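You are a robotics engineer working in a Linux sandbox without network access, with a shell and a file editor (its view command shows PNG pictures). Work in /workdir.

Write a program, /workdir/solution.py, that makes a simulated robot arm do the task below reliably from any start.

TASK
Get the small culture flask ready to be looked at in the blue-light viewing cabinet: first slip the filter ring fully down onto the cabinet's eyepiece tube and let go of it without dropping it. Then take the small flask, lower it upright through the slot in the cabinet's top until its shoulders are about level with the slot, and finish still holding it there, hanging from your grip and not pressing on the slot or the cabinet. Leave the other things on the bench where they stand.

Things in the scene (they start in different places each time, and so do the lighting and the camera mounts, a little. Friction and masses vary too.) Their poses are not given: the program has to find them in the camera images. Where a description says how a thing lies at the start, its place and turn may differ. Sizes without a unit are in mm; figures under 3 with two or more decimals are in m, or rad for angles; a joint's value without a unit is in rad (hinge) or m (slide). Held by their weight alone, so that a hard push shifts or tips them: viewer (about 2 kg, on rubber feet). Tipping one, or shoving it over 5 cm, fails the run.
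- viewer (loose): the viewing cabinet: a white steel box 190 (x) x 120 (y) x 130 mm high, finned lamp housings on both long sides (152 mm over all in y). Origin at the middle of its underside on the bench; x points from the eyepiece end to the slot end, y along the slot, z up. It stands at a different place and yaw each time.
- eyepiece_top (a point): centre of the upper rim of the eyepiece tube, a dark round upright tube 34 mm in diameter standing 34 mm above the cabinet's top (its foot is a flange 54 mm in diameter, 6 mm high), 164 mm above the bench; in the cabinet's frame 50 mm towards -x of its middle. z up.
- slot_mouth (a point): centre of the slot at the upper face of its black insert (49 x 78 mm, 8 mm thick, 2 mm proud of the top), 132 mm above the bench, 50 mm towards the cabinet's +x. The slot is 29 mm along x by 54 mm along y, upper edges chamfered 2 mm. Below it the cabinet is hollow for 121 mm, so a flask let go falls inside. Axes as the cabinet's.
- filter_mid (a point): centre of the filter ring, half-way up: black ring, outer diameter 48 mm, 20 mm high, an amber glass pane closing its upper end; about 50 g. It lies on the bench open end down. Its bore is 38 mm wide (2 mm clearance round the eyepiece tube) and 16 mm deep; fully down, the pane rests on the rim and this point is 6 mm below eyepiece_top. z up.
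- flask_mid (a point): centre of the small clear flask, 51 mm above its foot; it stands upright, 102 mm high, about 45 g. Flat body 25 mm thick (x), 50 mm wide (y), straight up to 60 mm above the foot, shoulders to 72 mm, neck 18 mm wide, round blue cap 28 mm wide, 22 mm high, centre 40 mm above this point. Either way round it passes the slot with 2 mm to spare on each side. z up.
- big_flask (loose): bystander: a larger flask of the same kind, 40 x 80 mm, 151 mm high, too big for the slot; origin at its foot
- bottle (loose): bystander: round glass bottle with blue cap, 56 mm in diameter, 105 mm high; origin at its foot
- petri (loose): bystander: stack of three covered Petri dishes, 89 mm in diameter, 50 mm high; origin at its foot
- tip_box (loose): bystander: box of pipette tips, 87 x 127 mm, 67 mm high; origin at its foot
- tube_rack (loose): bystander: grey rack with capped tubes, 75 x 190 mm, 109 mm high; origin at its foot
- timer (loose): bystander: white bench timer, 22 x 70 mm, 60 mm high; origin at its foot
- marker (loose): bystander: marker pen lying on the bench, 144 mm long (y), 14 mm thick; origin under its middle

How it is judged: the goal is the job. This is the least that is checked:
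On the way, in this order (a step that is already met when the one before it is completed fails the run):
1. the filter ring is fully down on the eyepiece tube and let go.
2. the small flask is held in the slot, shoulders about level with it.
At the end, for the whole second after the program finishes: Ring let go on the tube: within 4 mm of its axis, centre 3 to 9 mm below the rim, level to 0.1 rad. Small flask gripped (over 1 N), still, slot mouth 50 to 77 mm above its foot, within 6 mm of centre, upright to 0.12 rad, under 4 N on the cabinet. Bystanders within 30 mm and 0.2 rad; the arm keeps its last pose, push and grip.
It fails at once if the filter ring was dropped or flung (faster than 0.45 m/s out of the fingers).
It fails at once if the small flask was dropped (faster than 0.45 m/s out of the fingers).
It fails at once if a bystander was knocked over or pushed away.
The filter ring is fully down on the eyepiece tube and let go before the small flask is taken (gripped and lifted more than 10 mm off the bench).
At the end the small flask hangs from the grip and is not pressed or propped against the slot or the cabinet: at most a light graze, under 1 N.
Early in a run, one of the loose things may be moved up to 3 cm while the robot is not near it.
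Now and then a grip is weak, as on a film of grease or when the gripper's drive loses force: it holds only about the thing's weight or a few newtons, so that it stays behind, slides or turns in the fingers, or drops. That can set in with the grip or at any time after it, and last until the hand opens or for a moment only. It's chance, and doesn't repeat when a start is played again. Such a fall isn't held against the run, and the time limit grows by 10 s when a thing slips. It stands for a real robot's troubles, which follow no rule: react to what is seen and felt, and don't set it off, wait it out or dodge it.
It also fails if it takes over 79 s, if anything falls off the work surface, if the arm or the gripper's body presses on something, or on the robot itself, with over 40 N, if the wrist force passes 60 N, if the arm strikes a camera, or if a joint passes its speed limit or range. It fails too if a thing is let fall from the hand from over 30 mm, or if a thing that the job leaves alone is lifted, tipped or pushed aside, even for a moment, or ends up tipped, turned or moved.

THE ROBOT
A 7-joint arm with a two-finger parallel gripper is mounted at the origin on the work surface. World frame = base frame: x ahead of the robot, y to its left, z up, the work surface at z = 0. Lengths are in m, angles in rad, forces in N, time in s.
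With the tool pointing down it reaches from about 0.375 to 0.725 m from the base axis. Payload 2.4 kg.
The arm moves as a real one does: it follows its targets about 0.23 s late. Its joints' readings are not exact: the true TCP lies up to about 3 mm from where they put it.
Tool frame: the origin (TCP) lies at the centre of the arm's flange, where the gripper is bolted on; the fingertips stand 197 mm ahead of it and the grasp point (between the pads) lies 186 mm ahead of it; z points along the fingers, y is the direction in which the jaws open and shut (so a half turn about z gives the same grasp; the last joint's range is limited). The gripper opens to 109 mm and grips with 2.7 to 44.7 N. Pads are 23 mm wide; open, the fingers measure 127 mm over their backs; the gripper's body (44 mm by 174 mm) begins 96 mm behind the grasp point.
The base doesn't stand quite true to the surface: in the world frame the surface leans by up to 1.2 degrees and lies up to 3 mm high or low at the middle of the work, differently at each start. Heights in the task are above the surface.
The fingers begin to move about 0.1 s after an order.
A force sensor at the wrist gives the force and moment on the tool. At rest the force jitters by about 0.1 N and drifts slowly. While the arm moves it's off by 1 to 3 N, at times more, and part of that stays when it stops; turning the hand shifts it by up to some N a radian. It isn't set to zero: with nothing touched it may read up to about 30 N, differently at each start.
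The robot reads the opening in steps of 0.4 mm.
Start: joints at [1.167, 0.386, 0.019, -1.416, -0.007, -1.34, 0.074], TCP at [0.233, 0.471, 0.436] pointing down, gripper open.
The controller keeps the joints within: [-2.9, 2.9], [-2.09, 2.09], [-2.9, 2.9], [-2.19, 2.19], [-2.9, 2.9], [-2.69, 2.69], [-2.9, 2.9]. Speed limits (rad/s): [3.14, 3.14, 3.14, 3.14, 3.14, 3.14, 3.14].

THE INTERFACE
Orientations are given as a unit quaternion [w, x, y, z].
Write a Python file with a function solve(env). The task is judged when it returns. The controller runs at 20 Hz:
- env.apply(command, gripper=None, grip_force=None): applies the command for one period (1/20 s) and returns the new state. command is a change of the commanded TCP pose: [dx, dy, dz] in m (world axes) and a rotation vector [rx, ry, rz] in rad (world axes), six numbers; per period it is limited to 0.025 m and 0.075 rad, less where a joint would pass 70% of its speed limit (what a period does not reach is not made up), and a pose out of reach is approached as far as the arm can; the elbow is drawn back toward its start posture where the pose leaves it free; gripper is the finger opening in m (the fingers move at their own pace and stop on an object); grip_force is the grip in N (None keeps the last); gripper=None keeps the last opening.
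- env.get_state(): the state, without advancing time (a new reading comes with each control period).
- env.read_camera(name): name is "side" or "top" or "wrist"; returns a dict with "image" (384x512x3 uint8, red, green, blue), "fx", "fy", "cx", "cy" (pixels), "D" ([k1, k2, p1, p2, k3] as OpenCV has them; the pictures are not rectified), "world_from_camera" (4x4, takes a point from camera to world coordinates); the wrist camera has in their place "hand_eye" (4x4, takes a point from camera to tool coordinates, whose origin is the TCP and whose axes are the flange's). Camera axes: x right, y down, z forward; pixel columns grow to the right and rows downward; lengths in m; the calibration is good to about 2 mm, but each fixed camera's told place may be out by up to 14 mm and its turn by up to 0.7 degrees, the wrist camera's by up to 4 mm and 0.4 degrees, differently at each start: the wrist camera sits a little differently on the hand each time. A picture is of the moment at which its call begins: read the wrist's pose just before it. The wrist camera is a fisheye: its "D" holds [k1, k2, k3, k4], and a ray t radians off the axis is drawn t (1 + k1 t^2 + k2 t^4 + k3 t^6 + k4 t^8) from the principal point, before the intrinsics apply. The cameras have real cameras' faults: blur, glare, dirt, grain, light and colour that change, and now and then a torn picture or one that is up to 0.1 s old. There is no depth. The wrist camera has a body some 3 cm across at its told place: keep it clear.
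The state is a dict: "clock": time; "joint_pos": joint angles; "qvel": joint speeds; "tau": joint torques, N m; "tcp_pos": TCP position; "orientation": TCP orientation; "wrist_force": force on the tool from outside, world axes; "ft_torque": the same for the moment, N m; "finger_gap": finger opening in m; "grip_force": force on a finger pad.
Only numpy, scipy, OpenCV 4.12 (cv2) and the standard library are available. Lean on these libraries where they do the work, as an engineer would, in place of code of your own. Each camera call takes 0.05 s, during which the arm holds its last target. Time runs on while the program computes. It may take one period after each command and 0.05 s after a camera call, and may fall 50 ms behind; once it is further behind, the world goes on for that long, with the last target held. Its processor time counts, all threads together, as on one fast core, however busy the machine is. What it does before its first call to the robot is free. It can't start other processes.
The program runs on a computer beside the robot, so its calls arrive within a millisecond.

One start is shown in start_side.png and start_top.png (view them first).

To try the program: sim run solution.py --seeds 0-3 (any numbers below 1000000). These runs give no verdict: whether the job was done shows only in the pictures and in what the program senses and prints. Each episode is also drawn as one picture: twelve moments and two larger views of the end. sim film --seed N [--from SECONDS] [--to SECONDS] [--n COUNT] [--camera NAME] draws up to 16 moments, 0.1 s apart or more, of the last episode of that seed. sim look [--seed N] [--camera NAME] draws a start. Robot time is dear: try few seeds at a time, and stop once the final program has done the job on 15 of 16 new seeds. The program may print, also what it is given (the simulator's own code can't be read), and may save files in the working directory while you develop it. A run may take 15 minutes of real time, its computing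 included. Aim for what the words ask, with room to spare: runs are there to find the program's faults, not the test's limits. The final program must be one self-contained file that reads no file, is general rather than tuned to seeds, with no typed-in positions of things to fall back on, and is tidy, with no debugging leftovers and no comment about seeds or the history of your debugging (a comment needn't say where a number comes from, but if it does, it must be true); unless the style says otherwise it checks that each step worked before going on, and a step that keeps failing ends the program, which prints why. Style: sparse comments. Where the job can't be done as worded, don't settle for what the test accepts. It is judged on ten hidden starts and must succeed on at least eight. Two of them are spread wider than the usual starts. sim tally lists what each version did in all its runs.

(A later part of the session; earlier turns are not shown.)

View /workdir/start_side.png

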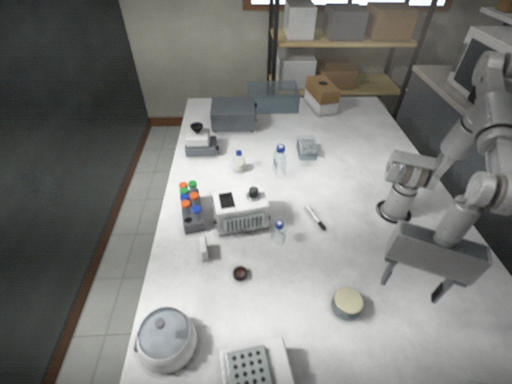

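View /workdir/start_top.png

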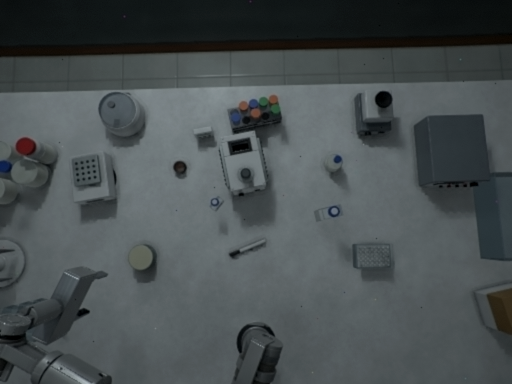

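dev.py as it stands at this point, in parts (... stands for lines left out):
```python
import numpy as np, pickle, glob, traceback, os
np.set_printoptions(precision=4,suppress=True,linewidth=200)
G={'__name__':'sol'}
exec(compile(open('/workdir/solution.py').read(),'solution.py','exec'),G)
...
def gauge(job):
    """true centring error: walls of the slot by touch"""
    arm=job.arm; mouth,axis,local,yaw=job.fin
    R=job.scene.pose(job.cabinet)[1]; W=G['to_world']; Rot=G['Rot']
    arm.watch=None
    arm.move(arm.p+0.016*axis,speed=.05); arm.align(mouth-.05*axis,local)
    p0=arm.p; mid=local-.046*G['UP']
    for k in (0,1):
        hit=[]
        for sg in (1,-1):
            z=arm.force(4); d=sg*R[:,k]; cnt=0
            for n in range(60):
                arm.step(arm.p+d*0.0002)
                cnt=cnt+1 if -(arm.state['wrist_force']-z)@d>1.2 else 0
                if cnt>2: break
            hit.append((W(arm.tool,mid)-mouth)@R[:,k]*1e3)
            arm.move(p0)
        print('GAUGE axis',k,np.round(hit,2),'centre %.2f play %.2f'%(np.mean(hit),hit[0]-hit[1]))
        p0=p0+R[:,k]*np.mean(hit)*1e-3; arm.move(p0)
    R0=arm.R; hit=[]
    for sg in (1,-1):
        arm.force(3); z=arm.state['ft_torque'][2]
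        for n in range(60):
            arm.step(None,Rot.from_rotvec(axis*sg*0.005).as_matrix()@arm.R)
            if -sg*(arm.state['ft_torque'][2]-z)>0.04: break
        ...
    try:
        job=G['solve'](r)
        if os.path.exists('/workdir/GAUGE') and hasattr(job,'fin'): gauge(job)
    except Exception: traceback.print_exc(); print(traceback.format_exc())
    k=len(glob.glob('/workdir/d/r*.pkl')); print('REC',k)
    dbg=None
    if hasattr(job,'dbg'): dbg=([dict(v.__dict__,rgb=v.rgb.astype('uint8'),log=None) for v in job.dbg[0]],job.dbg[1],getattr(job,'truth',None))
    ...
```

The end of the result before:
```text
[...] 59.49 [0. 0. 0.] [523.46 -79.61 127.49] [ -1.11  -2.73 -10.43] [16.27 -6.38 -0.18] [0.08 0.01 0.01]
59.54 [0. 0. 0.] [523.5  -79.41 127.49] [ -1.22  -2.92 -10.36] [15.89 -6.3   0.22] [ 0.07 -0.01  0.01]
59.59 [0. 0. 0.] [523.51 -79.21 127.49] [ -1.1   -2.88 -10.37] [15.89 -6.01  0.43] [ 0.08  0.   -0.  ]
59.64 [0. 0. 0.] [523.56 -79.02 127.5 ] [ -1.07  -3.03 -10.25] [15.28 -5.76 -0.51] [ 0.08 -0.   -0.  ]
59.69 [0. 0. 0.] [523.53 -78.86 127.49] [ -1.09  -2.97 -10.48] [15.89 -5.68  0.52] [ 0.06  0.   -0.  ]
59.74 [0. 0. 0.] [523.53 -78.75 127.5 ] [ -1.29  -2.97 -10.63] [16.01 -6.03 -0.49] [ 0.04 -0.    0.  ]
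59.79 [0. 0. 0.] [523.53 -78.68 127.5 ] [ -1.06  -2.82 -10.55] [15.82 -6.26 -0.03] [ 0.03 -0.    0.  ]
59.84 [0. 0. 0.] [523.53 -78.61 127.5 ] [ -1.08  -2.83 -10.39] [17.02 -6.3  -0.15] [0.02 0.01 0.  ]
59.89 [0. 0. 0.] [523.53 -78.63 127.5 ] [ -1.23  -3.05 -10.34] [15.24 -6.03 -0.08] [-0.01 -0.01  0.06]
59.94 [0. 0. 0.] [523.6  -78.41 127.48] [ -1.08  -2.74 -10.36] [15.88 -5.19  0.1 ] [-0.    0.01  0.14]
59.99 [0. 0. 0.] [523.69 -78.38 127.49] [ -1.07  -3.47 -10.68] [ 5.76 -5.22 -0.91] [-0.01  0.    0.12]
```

```bash
cd /workdir; python3 show.py 2:6:25
```

View /workdir/d/m.png

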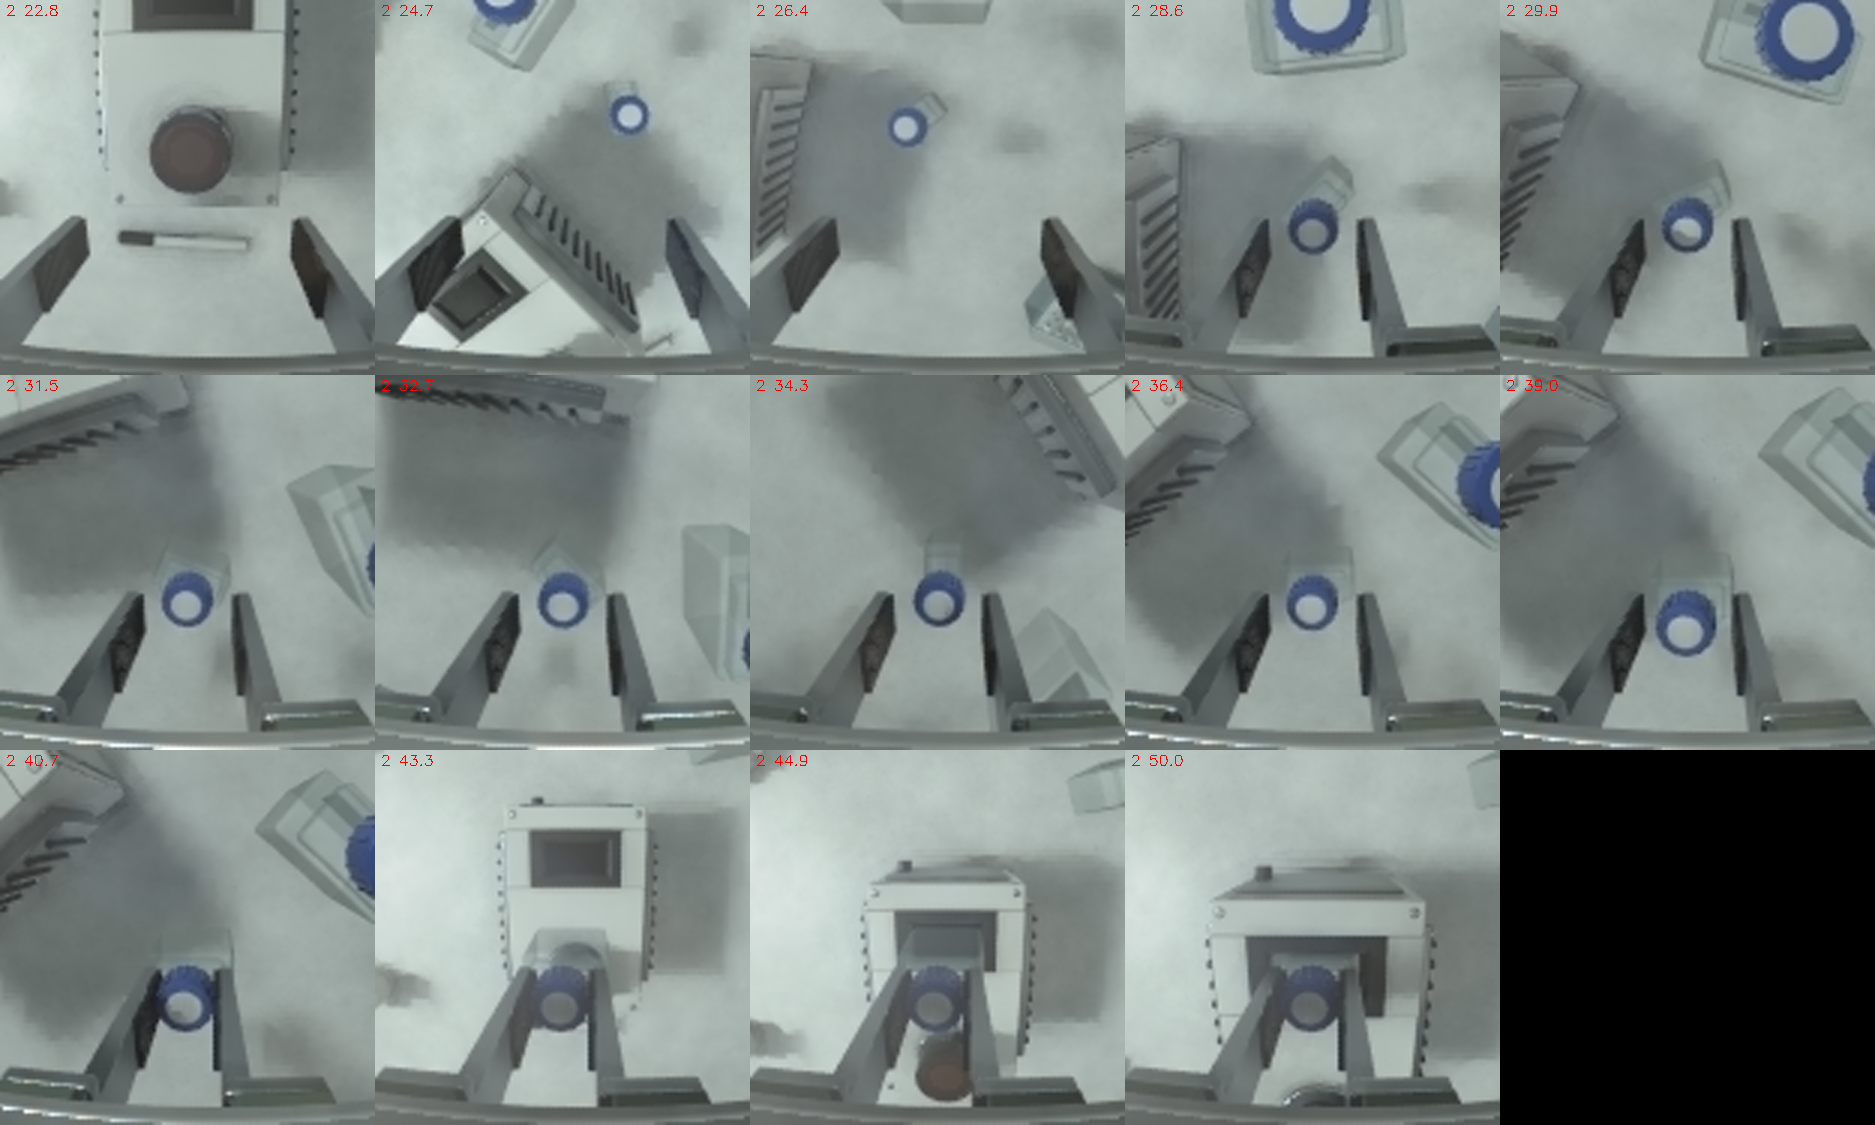

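```bash
cd /workdir; cp solution.py v1.py; python3 - <<'E'
s=open('solution.py').read()
def between(a,b): return s[s.index(a):s.index(b)]
head=s[:s.index("# ---------------------------------------------------------------- search by")]
head=head.replace("TUBE_R, TUBE_TOP, SLOT_TOP, HALF_SPAN = 0.017, 0.164, 0.132, 0.050","TUBE_R, TUBE_TOP, TUBE_TO_SLOT, SLOT_TOP, CABINET_TOP = 0.017, 0.164, 0.100, 0.132, 0.130")
head=head.replace("CLEAR = 0.185\n","CLEAR = 0.185  # above everything that stands on the bench\n")
head=head.replace("BENCH = ((0.24, 0.82), (-0.50, 0.50))","BENCH = ((0.22, 0.82), (-0.54, 0.54))")
head=head.replace("def to_local",'def bearing(p):\n    return np.arctan2(p[1], p[0])\n\n\ndef to_local')
head=head.replace("    return np.arctan2(R[1, 0], R[0, 0])","    return bearing(R[:, 0])")
search='''# ---------------------------------------------------------------- search by templates
# Each finder gives its candidates, best first, as (score, xy, yaw); `floor` is the height the thing stands on.

def grid(reach):
    n = round(reach / CELL)
    return np.mgrid[-n:n + 1, -n:n + 1] * CELL


def match(image, template, faint):
    """Normalised correlation, faded out where the contrast is below `faint`."""
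    t = cv2.GaussianBlur(template.astype(np.float32), (0, 0), 1.0)
    t -= t.mean()
    t /= np.sqrt((t * t).sum() * t.size)
    spread = cv2.blur(image * image, t.shape) - cv2.blur(image, t.shape) ** 2
    return cv2.filter2D(image, -1, t) / np.sqrt(np.maximum(spread, 0) + faint ** 2)


def peaks(score, area, count=1, yaw=0.0):
    score, found = score.copy(), []
    for _ in range(count):
        _, best, _, (j, i) = cv2.minMaxLoc(score)
        found.append((best, np.array([area[0][0] + i * CELL, area[1][0] + j * CELL]), yaw))
        cv2.circle(score, (j, i), 15, -1, -1)
    return found


def ranked(candidates):
    return sorted(candidates, key=lambda c: -c[0])


def find_ring(view, area, floor=0.0):
    plan, free = view.plan(area, floor + RING_H)
    r = np.hypot(*grid(0.036))
    dark = match(plan[..., 1], 0.2 * (r < 0.018) - (r < RING_R), 0.1)
    amber = match(plan[..., 0] - plan[..., 2], r < 0.02, 0.03)
    return peaks((0.6 * dark + 0.4 * amber) * free, area, 3)


def find_flask(view, area, floor=0.0):
    plan, free = view.plan(area, floor + CAP_TOP - 0.002)
    r = np.hypot(*grid(0.024))
    disc, cap = r <= 0.009, r < CAP_R
    dark = match(plan[..., 0], 1.3 * disc - cap, 0.03)
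    blue = match(plan[..., 2] - plan[..., 0], cap - 0.4 * disc, 0.03)
    return peaks(0.5 * (dark + blue) * free, area, 3)


def insert_score(plan, yaw):
    x, y = grid(0.05)
    c, s = np.cos(yaw), np.sin(yaw)
    return match(plan[..., 1], -1.0 * ((abs(c * x + s * y) < 0.0245) & (abs(c * y - s * x) < 0.039)), 0.1)


def find_insert(view, area, floor, yaw):
    plan, free = view.plan(area, floor + SLOT_TOP)
    return ranked(peaks(insert_score(plan, a) * free, area, 1, a)[0] for a in yaw + np.radians(np.arange(-20, 21, 5)))


def find_cabinet(view, area):
    """A dark insert with a dark tube at the right distance from it."""
    plan = view.plan(area, SLOT_TOP)[0]
    tube = match(view.plan(area, TUBE_TOP)[0][..., 1], -1.0 * (np.hypot(*grid(0.03)) < TUBE_R), 0.1)
    tube = cv2.dilate(tube, np.ones((5, 5)))
    found = []
    for yaw in np.radians(np.arange(-90, 90, 10)):
        insert = insert_score(plan, yaw)
        for a in (yaw, wrap(yaw + np.pi)):
            shift = TUBE_TO_SLOT / CELL * np.array([np.sin(a), np.cos(a)])
            found += peaks((insert + cv2.warpAffine(tube, np.c_[np.eye(2), shift], tube.shape[::-1])) / 2, area, 1, a)
    return ranked(found)


def disc_kernel(diameter):
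    n = round(diameter / CELL) | 1
    return cv2.getStructuringElement(cv2.MORPH_ELLIPSE, (n, n))


def caps_at(views, area, z, width):
    """Points of coloured caps about `width` across or more, on which successive views agree at height z."""
    maps = []
    for view in views:
        plan, free = view.plan(area, z)
        tint = plan - plan.mean(2, keepdims=True)
        tint = np.linalg.norm(tint - np.median(tint[free], axis=0), axis=2)
        maps.append((cv2.morphologyEx(np.uint8((tint > 0.13) & free), cv2.MORPH_CLOSE, disc_kernel(0.03)) > 0, free))
    taken = 0
    for (a, free_a), (b, free_b) in zip(maps, maps[1:]):
        taken |= cv2.morphologyEx(np.uint8((a | ~free_a) & (b | ~free_b) & (a | b)), cv2.MORPH_OPEN, disc_kernel(width))
    moved_since = maps[-1][0] & cv2.dilate(taken, disc_kernel(0.05))
    return cells(area, z)[(taken | moved_since) > 0]


'''
edges=between("# ---------------------------------------------------------------- measurement","class Scene")
a=edges.index("TOPS = {"); b=edges.index("def fit_outline")
edges=edges[:a]+'''# Centres of those top faces in their things' frames; the cabinet's frame here lies under the slot.
TOPS = {
    "ring": np.array([0, 0, RING_H]),
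    "tube": np.array([-TUBE_TO_SLOT, 0, TUBE_TOP]),
    "cap": np.array([0, 0, CAP_TOP]),
    "insert": np.array([0, 0, SLOT_TOP]),
}
MAIN_PART = {"ring": "ring", "flask": "cap", "cabinet": "insert"}


'''+edges[b:]
edges=edges.replace("""    if good.mean() < 0.35 or good.sum() < 0.6 * usable.sum() or abs(x[3]) > 1.0:
        return None
""","""    if good.mean() < 0.35 or good.sum() < 0.55 * usable.sum() or abs(x[3]) > 1.0:
        return None
    if np.linalg.svd(A[good][:, [0, 1, 3]], compute_uv=False)[-1] < 1.5:
        return None
""")
rest='''class Scene:
    """Joint estimate of the wrist camera's mount, the bench plane and the things seen on it.

    x holds the mount's error (6), the bench's height and slopes (3), then x, y, height above the bench and yaw
    for each place at which a thing has been seen; `index` points to each thing's latest place.
    """

    PRIOR = np.r_[[0.0025] * 3, [0.004] * 3, 0.003, 0.012, 0.012]

    def __init__(self):
        self.x = np.zeros(9)
        self.floors = []
        self.index = {}
        self.sightings = []

    def put(self, thing, xy, yaw=0.0, floor=0.0):
        self.index[thing] = len(self.x)
        self.x = np.r_[self.x, xy[:2], floor, yaw]
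        self.floors.append(floor)

    @staticmethod
    def mount(view, x):
        T = view.mount.copy()
        T[:3, :3] = cv2.Rodrigues(x[3:6])[0] @ T[:3, :3]
        T[:3, 3] += x[:3]
        return T

    def calibrate(self, view):
        view.pose = view.tool @ self.mount(view, self.x)
        return view

    def lean(self, x=None):
        x = self.x if x is None else x
        return cv2.Rodrigues(np.array([x[8], -x[7], 0]))[0]

    def height(self, xy, x=None):
        x = self.x if x is None else x
        return x[6] + x[7] * (xy[0] - 0.55) + x[8] * xy[1]

    def place(self, i, x):
        return np.r_[x[i:i + 2], self.height(x[i:i + 2], x) + x[i + 2]], self.lean(x) @ turn(x[i + 3])

    def pose(self, thing):
        return self.place(self.index[thing], self.x)

    def yaw(self, thing):
        return self.x[self.index[thing] + 3]

    def floor(self, thing):
        return self.floors[(self.index[thing] - 9) // 4]

    def point(self, thing, local=np.zeros(3)):
        p, R = self.pose(thing)
        return p + R @ local

    def measure(self, view, thing, part):
        """Adds a sighting of the part, if it is seen about where it is expected."""
        marks = TOPS[part] + SHAPES[part][3]
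        p, R = self.pose(thing)
        px = fit_outline(self.calibrate(view), part, p + R @ TOPS[part], R)
        if px is None or abs(px - view.project(p + marks @ R.T)).max() > 2.5:
            return False
        self.sightings.append((view, self.index[thing], marks, px))
        self.adjust()
        return True

    def track(self, view, thing):
        """Measures the thing, searching around its last known place if it is no longer there."""
        if self.measure(view, thing, MAIN_PART[thing]):
            return True
        p, before = self.point(thing), self.index[thing]
        if thing == "cabinet":
            score, xy, yaw = find_insert(view, around(p, 0.11), p[2], self.yaw(thing))[0]
        else:
            score, xy, yaw = (find_ring if thing == "ring" else find_flask)(view, around(p, 0.07), p[2])[0]
        log('search', thing, round(score, 2), xy, xy - p[:2])
        if score > 0.55:
            self.put(thing, xy, yaw, self.floor(thing))
            if self.measure(view, thing, MAIN_PART[thing]):
                return True
        self.index[thing] = before
        log('not seen', thing)
        return False

    def misfit(self, x):
        places = {i: self.place(i, x) for i in {s[1] for s in self.sightings}}
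        mount = self.mount(self.sightings[0][0], x)
        return np.concatenate([(view.project(places[i][0] + marks @ places[i][1].T, view.tool @ mount) - px).ravel()
                               for view, i, marks, px in self.sightings])

    def adjust(self):
        x0 = self.x.copy()
        x0[:9], x0[11::4] = 0, self.floors
        sigma = np.r_[self.PRIOR, np.ravel([(0.05, 0.05, 0.003 if f else 0.0007, 1.0) for f in self.floors])]
        self.x = least_squares(lambda x: np.r_[self.misfit(x) / 0.2, (x - x0) / sigma], self.x,
                               loss="soft_l1", f_scale=1.5, x_scale=0.003, ftol=1e-3, max_nfev=8).x


# ---------------------------------------------------------------- the arm

class Arm:
    """Moves the grasp point; p and R keep count of the commanded pose."""

    def __init__(self, env):
        self.env = env
        self.state = env.get_state()
        self.held_gap = None
        self.resync()

    @property
    def tool(self):
        return tool_pose(self.state)

    def at(self, local=GRASP * UP):
        return to_world(self.tool, local)

    def resync(self):
        self.p, self.R = self.at(), self.tool[:3, :3]

    def step(self, p=None, R=None, **grip):
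        p, R = self.p if p is None else p, self.R if R is None else R
        shift = p - self.p - GRASP * (R - self.R)[:, 2]
        self.state = self.env.apply(np.r_[shift, Rot.from_matrix(R @ self.R.T).as_rotvec()], **grip)
        self.p, self.R = p, R
        if self.held_gap and self.state["finger_gap"] < self.held_gap - 0.006:
            self.held_gap = None
            raise Setback("it slipped out of the fingers")

    def move(self, p, R=None, speed=0.35, settle=True, **grip):
        """Moves on an arc about the base, turning the hand the way that keeps the last joint in its range."""
        R0 = self.R
        start, end = (np.array([np.hypot(*q[:2]), bearing(q), q[2]]) for q in (self.p, p))
        swing = Rot.from_matrix((R0 if R is None else R) @ R0.T).as_rotvec()
        if abs(wrap(heading(R0) - start[1]) + swing[2] + start[1] - end[1]) > np.pi:
            swing *= 1 - 2 * np.pi / np.linalg.norm(swing)
        distance = np.linalg.norm((end - start) * (1, max(start[0], end[0]), 1))
        cruise = max(distance / speed, np.linalg.norm(swing) / 1.35, 0.1)
        pace = np.convolve(np.ones(int(np.ceil(cruise / DT))), np.hanning(8)[1:-1])
        for u in np.cumsum(pace) / pace.sum():
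            r, a, z = start + u * (end - start)
            self.step(turn(a) @ (r, 0, z), Rot.from_rotvec(u * swing).as_matrix() @ R0, **grip)
        if settle:
            self.settle()
            if np.linalg.norm(self.at() - self.p) > 0.005:
                log('resync', self.at() - self.p, self.p)
                self.resync()

    def rise(self, z, speed=0.25):
        if z > self.p[2]:
            self.move(np.r_[self.p[:2], z], speed=speed, settle=False)

    def settle(self):
        for n in range(25):
            before = self.tool
            self.step()
            change = abs(self.tool - before)
            if n > 2 and change[:3, 3].max() < 0.00025 and change[:3, :3].max() < 0.001:
                return

    def wrench(self, periods=0):
        """Force and moment at the wrist: as last read, or averaged while holding still."""
        readings = []
        for _ in range(periods):
            self.step()
            readings.append(self.wrench())
        return np.mean(readings, axis=0) if periods else np.r_[self.state["wrist_force"], self.state["ft_torque"]]

    def align(self, target, local=GRASP * UP):
        """Trims out the joints' friction until the tool's point `local` rests on the target."""
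        close = 0
        for _ in range(30):
            error = target - self.at(local)
            close = close + 1 if np.linalg.norm(error) < 0.0004 else 0
            if close > 2:
                return
            self.step(self.p + 0.12 * error)
        if np.linalg.norm(error) > 0.003:
            raise Setback("the arm could not get there")

    def lower(self, target, axis, speed, touching, local=GRASP * UP):
        """Lowers the tool's point `local` along the axis onto the target; stops and gives True on a touch."""
        lead = self.p - self.at(local)
        left = max((self.at(local) - target) @ axis, 0)
        for _ in range(int(left / speed / DT) + 20):
            error = self.at(local) - target
            if touching(self.wrench()):
                self.step(self.p + axis * ((self.at(local) + lead - self.p) @ axis))
                return True
            if error @ axis < 0.0005:
                break
            drop = min(speed * DT, left)
            left -= drop
            self.step(self.p - drop * axis - 0.08 * (error - (error @ axis) * axis))
        return False

    def pushed_up(self, limit):
        """A test for `lower`: has the upward force grown by the limit since now?"""
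        zero = self.wrench(3)[2]
        return lambda wrench: wrench[2] - zero > limit

    def fingers(self, gap):
        self.held_gap, still = None, 0
        for n in range(40):
            before = self.state["finger_gap"]
            self.step(gripper=gap, grip_force=GRIP_FORCE)
            still = still + 1 if n > 2 and abs(self.state["finger_gap"] - before) < 0.0002 else 0
            if still > 2:
                break
        return self.state["finger_gap"]

    def look(self, camera="wrist"):
        """The median of three pictures, which removes a torn or stale one."""
        shots = [self.env.read_camera(camera)]
        self.state = self.env.get_state()
        shots += [self.env.read_camera(camera) for _ in range(2)]
        a, b, c = (s["image"] for s in shots)
        image = np.maximum(np.minimum(a, b), np.minimum(np.maximum(a, b), c))
        if camera != "wrist":
            return View(shots[0], image)
        return View(shots[0], image, self.tool, self.state["finger_gap"])


def clearance(points, centre, yaw, half_x, half_y):
    """Distance on the bench's plane from a turned rectangle to the nearest of the points."""
    local = abs((points - centre) @ turn(yaw))[:, :2] - (half_x, half_y)
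    return (np.linalg.norm(np.maximum(local, 0), axis=1) + np.minimum(local.max(1), 0)).min(initial=1.0)


# ---------------------------------------------------------------- the job

# Height of the grasp point above the thing's foot, opening on the way in, and the gap when it is held.
GRASPS = {"ring": (0.017, 0.068, 2 * RING_R), "flask": (0.091, 0.046, 2 * CAP_R)}
MAX_SLIDE = 0.005


class Job:
    def __init__(self, env):
        self.arm, self.scene = Arm(env), Scene()
        self.guesses = {}
        self.held = self.taken_at = self.top = None

    def hand(self, yaw):
        return self.scene.lean() @ turn(yaw) @ DOWN

    @property
    def axis(self):
        return self.scene.lean()[:, 2]

    def look_from(self, near, offset, z, yaw, **options):
        xy = near[:2] + turn(yaw)[:2, :2] @ offset
        xy *= np.clip(np.hypot(*xy), *REACH) / np.hypot(*xy)
        self.arm.move(np.r_[xy, z + self.scene.height(xy)], self.hand(yaw), **options)
        return self.scene.calibrate(self.arm.look())

    def survey(self):
        top = self.arm.look("top")
        self.guesses = {"ring": find_ring(top, BENCH), "flask": find_flask(top, BENCH)}
        score, xy, yaw = find_cabinet(top, BENCH)[0]
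        if score < 0.55:
            raise Setback("the cabinet was not found")
        self.scene.put("cabinet", xy, yaw)
        self.arm.settle()
        self.arm.resync()

    def identify(self, thing):
        """Looks from two sides at the places where the thing may be, until it is recognised."""
        for score, xy, _ in self.guesses[thing]:
            if score < 0.45:
                break
            self.scene.put(thing, xy)
            side = 1 if self.arm.p[1] > xy[1] else -1
            views = []
            for s in (side, -side):
                views.append(self.look_from(xy, (-0.055, 0.03 * s), HOVER, bearing(xy) - 0.5 * s, gripper=0.109))
                seen = self.scene.track(views[-1], thing)
                if not seen and len(views) == 2:
                    break
                xy = self.scene.point(thing)
            else:
                return views
        raise Setback(f"the {thing} was not found standing upright")

    def search_again(self, thing):
        finder = find_ring if thing == "ring" else find_flask
        p = self.arm.p
        views = [self.look_from(p, (-0.08, 0), HOVER + 0.05, bearing(p), gripper=0.109), self.arm.look("top")]
        self.guesses[thing] = ranked(c for view in views for c in finder(view, BENCH))[:3]
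        log('guesses', self.guesses[thing])

    def room(self, thing, views):
        """A function giving, for a turn of the hand, its least distance from the neighbours when it grasps."""
        z, opening, _ = GRASPS[thing]
        centre = self.scene.point(thing)
        area, bench = around(centre, 0.16), self.scene.height(centre)
        low, tall = caps_at(views, area, bench + 0.097, 0.012), caps_at(views, area, bench + 0.147, 0.026)
        low, tall = (c[np.linalg.norm((c - centre)[:, :2], axis=1) > 0.04] for c in (low, tall))
        p, R = self.scene.pose("cabinet")
        cabinet = p + box_points((-0.15, -0.076, 0), (0.05, 0.076, 0), 21)[::21] @ R.T

        def room(yaw):
            fingers, body = (centre, yaw, 0.012, opening / 2 + 0.012), (centre, yaw, 0.022, 0.087)
            gaps = [clearance(cabinet, *fingers), clearance(low, *fingers) - 0.012, clearance(tall, *fingers) - 0.02]
            if z + GRASP - BODY < TUBE_TOP:
                gaps += [clearance(cabinet, *body), clearance(tall, *body), max(clearance(low, *body), 0) + 0.008]
            return min(gaps)

        return room

    def grasp_yaw(self, thing, room, preferred):
        yaws = preferred + np.radians(np.arange(-90, 90, 7.5))
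        yaw = max(yaws, key=lambda a: min(room(a), 0.025) - 0.003 * abs(a - preferred))
        log('room', round(room(yaw), 3), round(yaw, 2), round(preferred, 2))
        radial = bearing(self.scene.point(thing))
        return yaw if abs(yaw - radial) < 2.2 else radial + wrap(yaw - radial, np.pi)

    def take(self, thing, yaw):
        """From straight above the thing: looks once more, grasps it and lifts it a little."""
        arm, scene = self.arm, self.scene
        z, opening, width = GRASPS[thing]
        above = scene.point(thing, (z + 0.031) * UP)
        arm.move(above, self.hand(yaw), speed=0.25, gripper=opening)
        view = arm.look()
        scene.track(view, thing)
        if np.linalg.norm((scene.point(thing, (z + 0.031) * UP) - above)[:2]) > 0.007:
            raise Setback(f"the {thing} has moved")
        if arm.lower(scene.point(thing, z * UP), self.axis, 0.045, arm.pushed_up(4)):
            log('touch', arm.at() - scene.point(thing, z * UP))
            if (arm.at() - scene.point(thing)) @ self.axis > z + 0.006:
                raise Setback(f"the fingers met something above the {thing}")
        arm.align(scene.point(thing, z * UP))
        gap = arm.fingers(0.0)
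        log('gap', gap, arm.state['grip_force'])
        if abs(gap - width) > 0.002:
            raise Setback(f"the fingers missed the {thing}")
        self.held, self.taken_at, arm.held_gap = thing, arm.tool, gap
        self.top = self.grasped_top()
        arm.move(arm.p + 0.022 * self.axis, speed=0.08)
        self.check_grip(arm.look())
        if arm.state["grip_force"] < GRIP_FORCE / 2:
            raise Setback("the grip is weak")
        return view

    def grasped_top(self):
        """Where the top of the held part was in the tool's frame once the jaws had centred it."""
        return to_local(self.taken_at, self.scene.point(self.held, TOPS[MAIN_PART[self.held]])) * (1, 0, 1)

    def check_grip(self, view):
        """Measures the held thing across the jaws and along the fingers, where it can slide."""
        self.scene.calibrate(view)
        first = self.grasped_top()
        px = fit_outline(view, MAIN_PART[self.held], to_world(view.tool, self.top), view.tool[:3, :3] @ DOWN)
        if px is not None:
            self.top = np.r_[first[0], least_squares(
                lambda yz: view.project(to_world(view.tool, np.r_[first[0], yz])) - px[0], self.top[1:]).x]
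        log('grip', px is not None, first * 1e3, (self.top - first) * 1e3, self.arm.state['grip_force'])
        if self.top[2] - first[2] > MAX_SLIDE:
            raise Setback(f"the {self.held} slid in the fingers")

    def bring(self, local, target, yaw, speed):
        self.arm.move(target - self.hand(yaw) @ (local - GRASP * UP), self.hand(yaw), speed)

    def let_go(self):
        self.arm.fingers(GRASPS[self.held][1])
        self.held = None

    def put_back(self):
        arm, spot = self.arm, to_world(self.taken_at, GRASP * UP)
        if np.linalg.norm((arm.p - spot)[:2]) > 0.01:
            height = self.scene.height(spot) + CLEAR + GRASPS[self.held][0]
            arm.rise(height, 0.12)
            arm.move(np.r_[spot[:2], height], self.taken_at[:3, :3], 0.2, settle=False)
        arm.move(spot + 0.02 * self.axis, speed=0.2)
        arm.lower(spot - 0.002 * self.axis, self.axis, 0.02, arm.pushed_up(2))
        arm.settle()
        self.let_go()

    def recover(self, thing):
        """Sets the thing down if it is still held, clears the bench's things and looks for it anew."""
        arm = self.arm
        if arm.held_gap:
            try:
                self.put_back()
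            except Setback as why:
                print(f"While putting the {thing} back: {why}.")
        self.held = None
        if arm.state["finger_gap"] < GRASPS[thing][1] - 0.002 and arm.state["finger_gap"] > 0.02:
            arm.fingers(GRASPS[thing][1])
        arm.rise(self.scene.height(arm.p) + HOVER)
        self.search_again(thing)

    def ring_is_on(self):
        scene = self.scene
        view = self.look_from(scene.point("cabinet"), (-0.05, 0), HOVER, scene.yaw("cabinet"), gripper=0.109)
        scene.track(view, "cabinet")
        seat = scene.point("cabinet", TOPS["tube"] + (RING_H - BORE_DEPTH) * UP)
        px = fit_outline(scene.calibrate(view), "ring", seat, scene.lean())
        log('on tube', px is not None and px[0] - view.project(seat), scene.x[:9] * 1e3)
        return px is not None and np.linalg.norm(px[0] - view.project(seat)) < 2.5

    def fit_ring(self):
        arm, scene = self.arm, self.scene
        views = self.identify("ring")
        yaw = scene.yaw("cabinet")
        for again in (False, True):
            if np.linalg.norm(scene.point("ring") - scene.point("cabinet")) < 0.3:
                any(scene.track(view, "cabinet") for view in views[:-3:-1])
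            yaw = self.grasp_yaw("ring", self.room("ring", views), yaw)
            arm.move(scene.point("ring", HOVER * UP), self.hand(yaw), settle=not again, gripper=GRASPS["ring"][1])
            if not again:
                views.append(scene.calibrate(arm.look()))
                scene.track(views[-1], "ring")
        self.take("ring", yaw)

        arm.rise(scene.height(arm.p) + HOVER + 0.008, 0.2)
        view = self.look_from(scene.point("cabinet", TOPS["tube"]), (-0.07, 0), HOVER + 0.008, scene.yaw("cabinet"),
                              speed=0.25)
        if not scene.track(view, "cabinet"):
            raise Setback("the cabinet was not recognised")
        log('tube', scene.measure(view, "cabinet", "tube"))
        self.check_grip(view)
        self.bring(self.top + RING_H * UP, scene.point("cabinet", TOPS["tube"] + 0.012 * UP), scene.yaw("cabinet"), 0.2)
        view = arm.look()
        scene.track(view, "cabinet")
        self.check_grip(view)
        self.push_ring_on()
        self.let_go()
        arm.rise(scene.height(arm.p) + HOVER, 0.1)
        if not self.ring_is_on():
            raise Setback("the ring is not seen on the tube")

    def push_ring_on(self):
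        arm, mouth = self.arm, self.top + RING_H * UP
        for dx, dy in ((0, 0), (1, 0), (-1, 0), (0, 1), (0, -1)):
            rim = self.scene.point("cabinet", TOPS["tube"] + 0.0025 * np.array([dx, dy, 0]))
            arm.move(arm.p + rim + 0.007 * self.axis - arm.at(mouth), speed=0.05)
            arm.align(rim + 0.007 * self.axis, mouth)
            touch = arm.lower(rim - (BORE_DEPTH + 0.007) * self.axis, self.axis, 0.017, arm.pushed_up(3), mouth)
            depth = (rim - arm.at(mouth)) @ self.axis
            log('ring depth', touch, depth, rim - arm.at(mouth))
            if depth > BORE_DEPTH - 0.006:
                return
            arm.move(arm.p + 0.003 * self.axis, settle=False)
        raise Setback("the ring does not go onto the tube")

    def hold_flask(self):
        arm, scene = self.arm, self.scene
        views = self.identify("flask")
        radial = bearing(scene.point("flask"))
        body = radial + wrap(flask_yaw(map(scene.calibrate, views), *scene.pose("flask")) - radial, np.pi)
        room = self.room("flask", views)
        yaw = self.grasp_yaw("flask", room, body)
        z = 0.125 if min(room(a) for a in np.linspace(0, np.pi, 12)) > 0.005 else HOVER
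        side = np.sign(wrap(heading(arm.R) - body)) or 1
        arm.move(scene.point("flask", HOVER * UP), self.hand(body + side), settle=False, gripper=GRASPS["flask"][1])
        for a in (1.0, 0.5, -0.5, -1.0):
            arm.move(scene.point("flask", z * UP), self.hand(body + side * a), speed=0.25)
            views.append(arm.look())
            scene.track(views[-1], "flask")
        if z == HOVER:
            arm.move(scene.point("flask", z * UP), self.hand(yaw), settle=False)
        views.append(self.take("flask", yaw))
        log('first body', np.degrees(body), [round(float(np.degrees(flask_yaw([scene.calibrate(v)], *scene.pose("flask")))), 1) for v in views])
        body = flask_yaw(map(scene.calibrate, views), *scene.pose("flask"))
        log('body', np.degrees(body))
        self.dbg = (views, scene.pose("flask"), body)
        twist = wrap(heading(self.taken_at) - body, np.pi)

        carry = CLEAR + GRASPS["flask"][0]
        arm.rise(scene.height(arm.p) + carry, 0.2)
        view = self.look_from(scene.point("cabinet"), (-0.05, 0), carry, scene.yaw("cabinet") + twist, speed=0.25)
        self.look_past_flask(view)
        arm.move(scene.point("cabinet", carry * UP), speed=0.2, settle=False)
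        self.bring(self.top + CAP_TOP * UP, scene.point("cabinet", (SLOT_TOP + 0.01) * UP), scene.yaw("cabinet") + twist, 0.15)
        self.look_past_flask(arm.look())
        self.lower_flask(scene.yaw("cabinet") + twist)

    def look_past_flask(self, view):
        self.check_grip(view)
        twist = heading(self.taken_at) - self.dbg[2]
        body = box_points((-0.015, -0.027, 0), (0.015, 0.027, CAP_TOP), 2) @ turn(twist).T
        view.mask(to_world(view.tool, self.top + body))
        before = self.scene.point("cabinet")
        log('cab', self.scene.track(view, "cabinet"), (self.scene.point("cabinet") - before) * 1e3)

    def lower_flask(self, yaw):
        """Lowers the flask to its shoulders, backing away from any wall of the slot that it touches."""
        arm, axis = self.arm, self.axis
        mouth = self.scene.point("cabinet", TOPS["insert"])
        arm.align(mouth + 0.007 * axis, self.top + CAP_TOP * UP)
        zero = arm.wrench(6)

        def side_force(wrench):
            # The moment shows a side force far more finely than the force reading does.
            return np.cross(axis, (wrench - zero)[3:]) / ((arm.tool[:3, 3] - mouth) @ axis)

        def touching(wrench):
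            return np.linalg.norm(side_force(wrench)) > 0.6 or wrench[2] - zero[2] > 2.5

        for _ in range(8):
            foot = self.top + CAP_TOP * UP
            target = mouth - SHOULDERS * axis
            touched = arm.lower(target, axis, 0.03, touching, foot)
            wrench = arm.wrench() if touched else arm.wrench(14)
            side, up = side_force(wrench), wrench[2] - zero[2]
            log('lower', touched, (arm.at(foot) - mouth) * 1e3, side, up, wrench[5] - zero[5])
            if not touched and np.linalg.norm(side) < 0.2 and abs(up) < 1.5:
                self.check_grip(arm.look())
                if abs((arm.at(self.top + CAP_TOP * UP) - target) @ axis) < 0.003:
                    self.fin = (mouth, axis, foot, yaw)
                    return
                arm.align(target, self.top + CAP_TOP * UP)
                continue
            if up > 2.5 and np.linalg.norm(side) < 0.15 * up:
                raise Setback("the flask does not go into the slot")
            shift = 0.001 * side / np.linalg.norm(side)
            mouth = mouth + shift
            yaw += 0.015 * np.clip((wrench - zero)[5] / (0.025 * np.linalg.norm(side)), -1, 1)
            arm.move(arm.p + shift + 0.001 * axis * touched, self.hand(yaw))
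            arm.wrench(4)
        raise Setback("the flask keeps touching the slot")

    def attempt(self, thing, stage):
        for tries_left in (3, 2, 1, 0):
            try:
                return stage()
            except Setback as why:
                log('setback')
                if not tries_left:
                    raise
                print(f"Trying again with the {thing}: {why}.")
                near_tube = np.linalg.norm((self.arm.p - self.scene.point("cabinet", TOPS["tube"]))[:2]) < 0.06
                lost = not self.arm.held_gap
                self.recover(thing)
                if thing == "ring" and lost and near_tube and self.ring_is_on():
                    return None


def log(*a):
    print('%.1f' % ENV.get_state()['clock'], *a)


def solve(env):
    global ENV
    ENV = env
    job = Job(env)
    try:
        job.survey()
        job.attempt("ring", job.fit_ring)
        job.attempt("flask", job.hold_flask)
        log('done')
    except Setback as why:
        print(f"Stopped: {why}.")
    return job
'''
edges=edges.replace("    best = 0.0\n","    best, views = 0.0, list(views)\n")
open('solution.py','w').write(head+search+edges+rest)
s=open('dev.py').read()
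s=s.replace("job.scene.pose(job.cabinet)","job.scene.pose('cabinet')")
a=s.index("    arm.watch=None"); b=s.index("def solve")
s=s[:a]+'''    arm.move(arm.p+0.016*axis,speed=.05); arm.align(mouth-.05*axis,local)
    p0=arm.p; mid=local-.046*G['UP']; z=arm.wrench(6); R0=arm.R
    def probe(fn,test,read):
        hit=[]
        for sg in (1,-1):
            for n in range(90):
                fn(sg)
                if test(sg,arm.wrench()-z): break
            hit.append(read())
        return hit
    for k in (0,1):
        hit=probe(lambda sg:arm.step(arm.p+sg*R[:,k]*0.00025),lambda sg,w:-sg*np.cross(axis,w[3:])@R[:,k]>0.1,lambda:(arm.at(mid)-mouth)@R[:,k]*1e3)
        print('GAUGE axis',k,np.round(hit,2),'centre %.2f play %.2f'%(np.mean(hit),hit[0]-hit[1]))
        mouth=mouth+R[:,k]*np.mean(hit)*1e-3; p0=p0+R[:,k]*np.mean(hit)*1e-3; arm.move(p0); arm.align(mouth-.05*axis,local)
    hit=probe(lambda sg:arm.step(None,Rot.from_rotvec(axis*sg*0.007).as_matrix()@arm.R),lambda sg,w:-sg*w[5]>0.035,lambda:np.degrees(G['wrap'](G['heading'](arm.tool)-yaw)))
    arm.move(arm.p,R0)
    print('GAUGE yaw',np.round(hit,2),'centre %.2f'%np.mean(hit)); job.truth=job.dbg[2]-np.radians(np.mean(hit))
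'''+s[b:]
s=s.replace("except Exception: traceback.print_exc(); print","except Exception: print").replace("precision=4","precision=3")
s=s.replace("    k=len(glob.glob('/workdir/d/r*.pkl')); print('REC',k)","    k='%d'%(abs(r.shots[0]['world_from_camera'][0,3])*1e7%1e4); print('REC',k)")
open('dev.py','w').write(s)
E
time sim run dev.py --seeds 1,3,4,12
```

```text
seed 1: ran (62.96 s, 1.01 s of it while the program computed)
  peaks (forces smoothed over 0.04 s; joint_speed as a share of its limit): {'wrist_N': 8.42, 'joint_speed': 0.46}
  printed:
    3.2 search ring 0.85 [0.62 0.23] [ 0.016 -0.014]
    5.0 search ring 0.82 [0.609 0.208] [-0.01  -0.022]
    5.0 search cabinet 0.49 [0.62  0.062] [0.072 0.062]
    5.0 not seen cabinet
    5.1 search cabinet 0.93 [ 0.562 -0.016] [ 0.014 -0.016]
    5.1 room 0.057 0.35 0.35
    6.4 search cabinet 0.58 [0.627 0.041] [0.066 0.06 ]
    6.4 not seen cabinet
    6.4 search cabinet 0.58 [0.627 0.079] [0.066 0.098]
    6.4 not seen cabinet
    6.5 room 0.059 0.35 0.35
    8.2 resync [ 0.004 -0.002  0.003] [0.609 0.208 0.048]
    10.6 gap 0.047724 24.999008836639405
    11.7 grip True [  0.056   0.    182.573] [ 0.    -0.127  1.367] 24.999598886633976
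    15.3 tube True
    15.3 grip True [ -0.071   0.    183.514] [ 0.    -0.323  0.82 ] 24.9996264812944
    16.7 grip True [  0.121   0.    184.184] [ 0.    -0.577  0.604] 24.999555609165327
    20.4 ring depth True 0.014423118318333211 [-0.     0.     0.014]
    22.6 on tube [ 0.205 -0.069] [ 2.1    1.081 -0.09  -3.827 -2.722  4.661  0.073 -7.859  0.073]
    24.2 search flask 0.83 [0.48 0.29] [ 0.014 -0.016]
    26.1 room 0.224 2.06 2.06
    36.9 gap 0.027548 16.376977264881134
    38.0 grip True [  0.01    0.    174.753] [ 0.   -0.15 -0.31] 13.14278393983841
    38.0 first body 118.25015456133212 [-61.8, -60.5, -60.5, -61.5, -62.5, -64.0, -61.3]
    38.1 body -61.250189534096776
    41.5 grip True [  0.01    0.    174.753] [ 0.    -0.142 -0.357] 13.142898380756378
    41.6 cab True [ 0.008 -0.002  0.123]
    43.4 grip True [  0.001   0.    174.673] [ 0.    -0.258 -0.309] 13.142909556627274
    43.4 cab True [ 0.109  0.195 -0.208]
    48.1 lower False [ -0.507  -0.015 -66.532] [ 0.008 -0.005 -0.   ] 0.10162811127221838 -0.002378590376300116
    48.2 grip True [  0.009   0.    174.666] [ 0.    -0.145 -0.459] 13.14289078116417
    48.2 done
    GAUGE axis 0 [16.61 15.48] centre 16.04 play 1.13
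    GAUGE axis 1 [ 2.04 -2.07] centre -0.01 play 4.11
    GAUGE yaw [ 1.52 -1.62] centre -0.05
    REC 6961
seed 3: ran (62.09 s, 0.74 s of it while the program computed)
  peaks (forces smoothed over 0.04 s; joint_speed as a share of its limit): {'wrist_N': 6.04, 'joint_speed': 0.5}
  printed:
    2.2 search ring 0.9 [0.346 0.286] [0.002 0.014]
    4.0 room 0.255 -0.0 -0.0
    5.8 search ring 0.91 [0.328 0.286] [-0.018  0.   ]
    5.9 room 0.267 -0.0 -0.0
    9.7 gap 0.046948 24.998609936028515
    10.8 grip True [  0.072   0.    182.886] [0.    0.772 1.018] 24.99114542449206
    14.6 search cabinet 0.89 [ 0.668 -0.074] [0.   0.01]
    14.6 tube True
    14.6 grip True [  0.396   0.    183.105] [0.    0.775 1.281] 24.99048128622576
    15.9 grip True [  0.266  -0.    183.104] [0.    0.466 4.433] 24.99106771031734
    20.1 ring depth True 0.02034701370999277 [-0.   -0.    0.02]
    22.3 on tube [-0.199 -1.258] [-0.238 -1.214 -0.459 -3.391  0.406  1.203 -0.535 23.81   6.391]
    24.1 search flask 0.87 [0.604 0.3  ] [0.002 0.01 ]
    26.1 room 0.269 0.9 0.9
    35.8 gap 0.027548 24.999907314777374
    36.9 grip True [  0.005   0.    174.442] [ 0.    -0.26   0.007] 24.992918372154236
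    37.0 first body 51.74434856990093 [54.2, 51.2, 51.7, 50.7, 50.0, 49.2, 51.2]
    37.0 body 50.74599368827368
    40.5 grip True [  0.005   0.    174.442] [ 0.    -0.119  0.512] 10.920221954584122
    40.5 cab True [-0.218  0.006  0.008]
    42.3 grip True [ -0.001   0.    174.46 ] [ 0.    -0.301  0.451] 10.920314937829971
    42.3 cab True [0.012 0.005 0.027]
    47.2 lower False [  1.492   0.252 -66.128] [ 0.005 -0.007  0.   ] -0.049109161325079836 0.0024321057401332303
    47.3 grip True [ -0.003   0.    174.521] [ 0.    -0.145  0.531] 10.920268446207047
    47.3 done
    GAUGE axis 0 [16.19 15.27] centre 15.73 play 0.92
    GAUGE axis 1 [2.38 2.18] centre 2.28 play 0.20
    GAUGE yaw [1.56 0.07] centre 0.82
    REC 8674
seed 4: ran (81.66 s, 1.21 s of it while the program computed)
  peaks (forces smoothed over 0.04 s; joint_speed as a share of its limit): {'wrist_N': 11.53, 'joint_speed': 0.49}
  printed:
    2.3 search ring 0.91 [0.43  0.292] [0.008 0.   ]
    4.2 search ring 0.9 [0.423 0.308] [-0.008  0.016]
    4.2 room 0.147 -0.35 -0.35
    6.3 room 0.147 -0.35 -0.35
    8.2 search ring 0.85 [0.422 0.306] [ 0.002 -0.002]
    10.2 gap 0.048112 25.003555204793884
    11.3 grip False [  0.097  -0.    182.663] [0. 0. 0.] 24.998807948231843
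    14.5 search cabinet 0.92 [ 0.588 -0.04 ] [0.012 0.002]
    14.6 tube True
    14.6 grip True [  0.109  -0.    182.044] [0.    0.127 5.759] 24.99991187392089
    14.6 setback
    Trying again with the ring: the ring slid in the fingers.
    23.1 guesses [(0.9053009748458862, array([0.42 , 0.308]), 0.0), (0.4843355417251587, array([ 0.818, -0.018]), 0.0), (0.4589769244194031, array([ 0.804, -0.144]), 0.0)]
    26.4 room 0.154 -0.25 -0.25
    28.0 room 0.154 -0.25 -0.25
    29.9 search ring 0.87 [0.423 0.306] [ 0.002 -0.002]
    29.9 not seen ring
    31.8 gap 0.04656 25.0007192287012
    32.9 grip False [ -0.035   0.    182.855] [0. 0. 0.] 24.999271233100444
    36.2 tube True
    36.2 grip True [ -0.066  -0.    183.069] [0.    0.249 1.924] 24.99893334635999
    37.5 grip True [  0.085  -0.    182.19 ] [ 0.    -0.403  4.257] 24.999102143920027
    40.4 ring depth True 0.018876768556012575 [-0.     0.     0.019]
    42.6 on tube [ 0.04  -0.541] [ -0.616  -0.279  -0.27    0.035  -0.757   7.233  -0.244 -13.588  -0.38 ]
    44.0 search flask 0.89 [ 0.584 -0.256] [ 0.014 -0.006]
    46.0 room 0.042 -0.34 -0.34
    56.2 gap 0.027548 24.999886751174927
    57.3 grip True [  0.588   0.    174.663] [ 0.    -0.112 -0.664] 24.99973565340042
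    57.4 first body -19.250531225592056 [-18.5, -20.3, -21.3, -21.0, -18.0, -16.8, -18.0]
    57.5 body -19.000802973356382
    60.4 grip True [  0.588   0.    174.663] [ 0.    -0.159 -0.777] 24.999665915966034
    60.4 cab True [-0.135  0.053  0.083]
    62.1 grip True [  0.59    0.    174.521] [ 0.     0.253 -1.354] 24.99962568283081
    62.2 cab True [ 0.084  0.027 -0.101]
    67.2 lower False [ -1.048  -0.167 -65.717] [ 0.014  0.014 -0.   ] -0.0382894817861863 -0.002200021736470867
    67.3 grip True [  0.589   0.    174.602] [ 0.    -0.1   -0.934] 24.99947100877762
    67.3 done
    GAUGE axis 0 [ 1.81 -1.95] centre -0.07 play 3.76
    GAUGE axis 1 [ 1.36 -2.41] centre -0.53 play 3.78
    GAUGE yaw [ 5.48 -4.42] centre 0.53
    REC 3025
seed 12: stopped at 89.00 s: out of time (89.0 s, 1.75 s of it while the program computed)
  peaks (forces smoothed over 0.04 s; joint_speed as a share of its limit): {'wrist_N': 7.05, 'joint_speed': 0.49}
  printed:
    4.3 search cabinet 0.51 [0.488 0.002] [-0.086  0.016]
    4.3 not seen cabinet
    4.3 search cabinet 0.78 [ 0.596 -0.014] [0.022 0.   ]
    4.3 not seen cabinet
    4.3 room 0.028 -0.96 -0.17
    6.7 search cabinet 0.88 [ 0.598 -0.014] [0.024 0.   ]
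    6.8 room 0.025 -0.96 -0.96
    8.8 search ring 0.8 [0.542 0.172] [ 0.    -0.004]
    8.8 not seen ring
    11.3 gap 0.047724 24.994502221379662
    12.3 grip False [  0.062  -0.    183.393] [0. 0. 0.] 24.991416565410418
    15.3 tube True
    15.3 grip True [ -0.002  -0.    183.249] [ 0.    -0.361  6.831] 24.99126294759435
    15.3 setback
    Trying again with the ring: the ring slid in the fingers.
    23.6 guesses [(0.8883901834487915, array([0.542, 0.174]), 0.0), (0.5362391471862793, array([0.45 , 0.362]), 0.0), (0.5278434157371521, array([ 0.818, -0.088]), 0.0)]
    26.7 search cabinet 0.82 [0.488 0.007] [-0.11   0.022]
    26.7 not seen cabinet
    26.7 search cabinet 0.71 [0.488 0.013] [-0.11   0.028]
    26.7 not seen cabinet
    26.8 room 0.03 -1.11 -0.2
    28.5 room 0.03 -1.11 -1.11
    30.4 search ring 0.82 [0.544 0.172] [ 0.    -0.004]
    30.4 not seen ring
    32.5 gap 0.047336 25.009716923696033
    33.5 grip False [  0.038  -0.    182.695] [0. 0. 0.] 24.995306596119917
    36.8 tube True
    36.8 grip True [  0.     -0.    182.544] [ 0.    -0.227  5.951] 24.995186466612722
    36.8 setback
    Trying again with the ring: the ring slid in the fingers.
    45.1 guesses [(0.8930895328521729, array([0.544, 0.174]), 0.0), (0.5427185893058777, array([0.454, 0.364]), 0.0), (0.5375620722770691, array([ 0.818, -0.088]), 0.0)]
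    48.4 room 0.03 -1.11 -0.2
    50.2 room 0.03 -1.11 -1.11
    52.1 search ring 0.84 [0.544 0.171] [ 0.    -0.004]
    52.1 not seen ring
    54.2 gap 0.047336 25.010014872086686
    55.2 grip False [  0.041  -0.    182.693] [0. 0. 0.] 24.99426156703521
    58.6 tube True
    58.6 grip True [  0.021  -0.    182.916] [ 0.    -0.531  4.401] 24.994112294207298
    60.1 grip False [  0.004  -0.    183.017] [ 0.017 -0.531  4.3  ] 24.99424437687594
    63.4 ring depth True 0.01902383488162193 [-0.     0.     0.019]
    65.6 on tube [ 0.044 -1.974] [-2.23  -2.272  1.565 -6.633  2.568 -0.458  2.901  9.033 -4.747]
    67.0 search flask 0.86 [ 0.528 -0.158] [ 0.002 -0.012]
    69.1 room 0.041 -0.38 -0.38
    79.2 gap 0.027548 25.0000861287117
    80.3 grip True [  0.498  -0.    174.651] [ 0.    -0.071 -0.649] 25.000166594982147
    80.4 first body -21.9987087262467 [-22.2, -21.7, -23.0, -22.5, -19.5, -19.0, -19.0]
    80.5 body -21.248759221660183
    83.0 grip True [  0.498  -0.    174.651] [ 0.    -0.06  -0.556] 24.999864399433136
    83.1 cab True [-0.046  0.043 -0.033]
    84.8 grip True [  0.494  -0.    174.671] [ 0.    -0.058 -0.781] 24.999919831752777
    84.9 cab True [-0.068  0.029 -0.035]
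seed 1 drawn, picture: /workdir/pics/film_10_1.png
seed 3 drawn, picture: /workdir/pics/film_10_3.png
seed 4 drawn, picture: /workdir/pics/film_10_4.png
seed 12 drawn, picture: /workdir/pics/film_10_12.png
4 run

real	1m45.821s
user	0m0.021s
sys	0m0.007s
```

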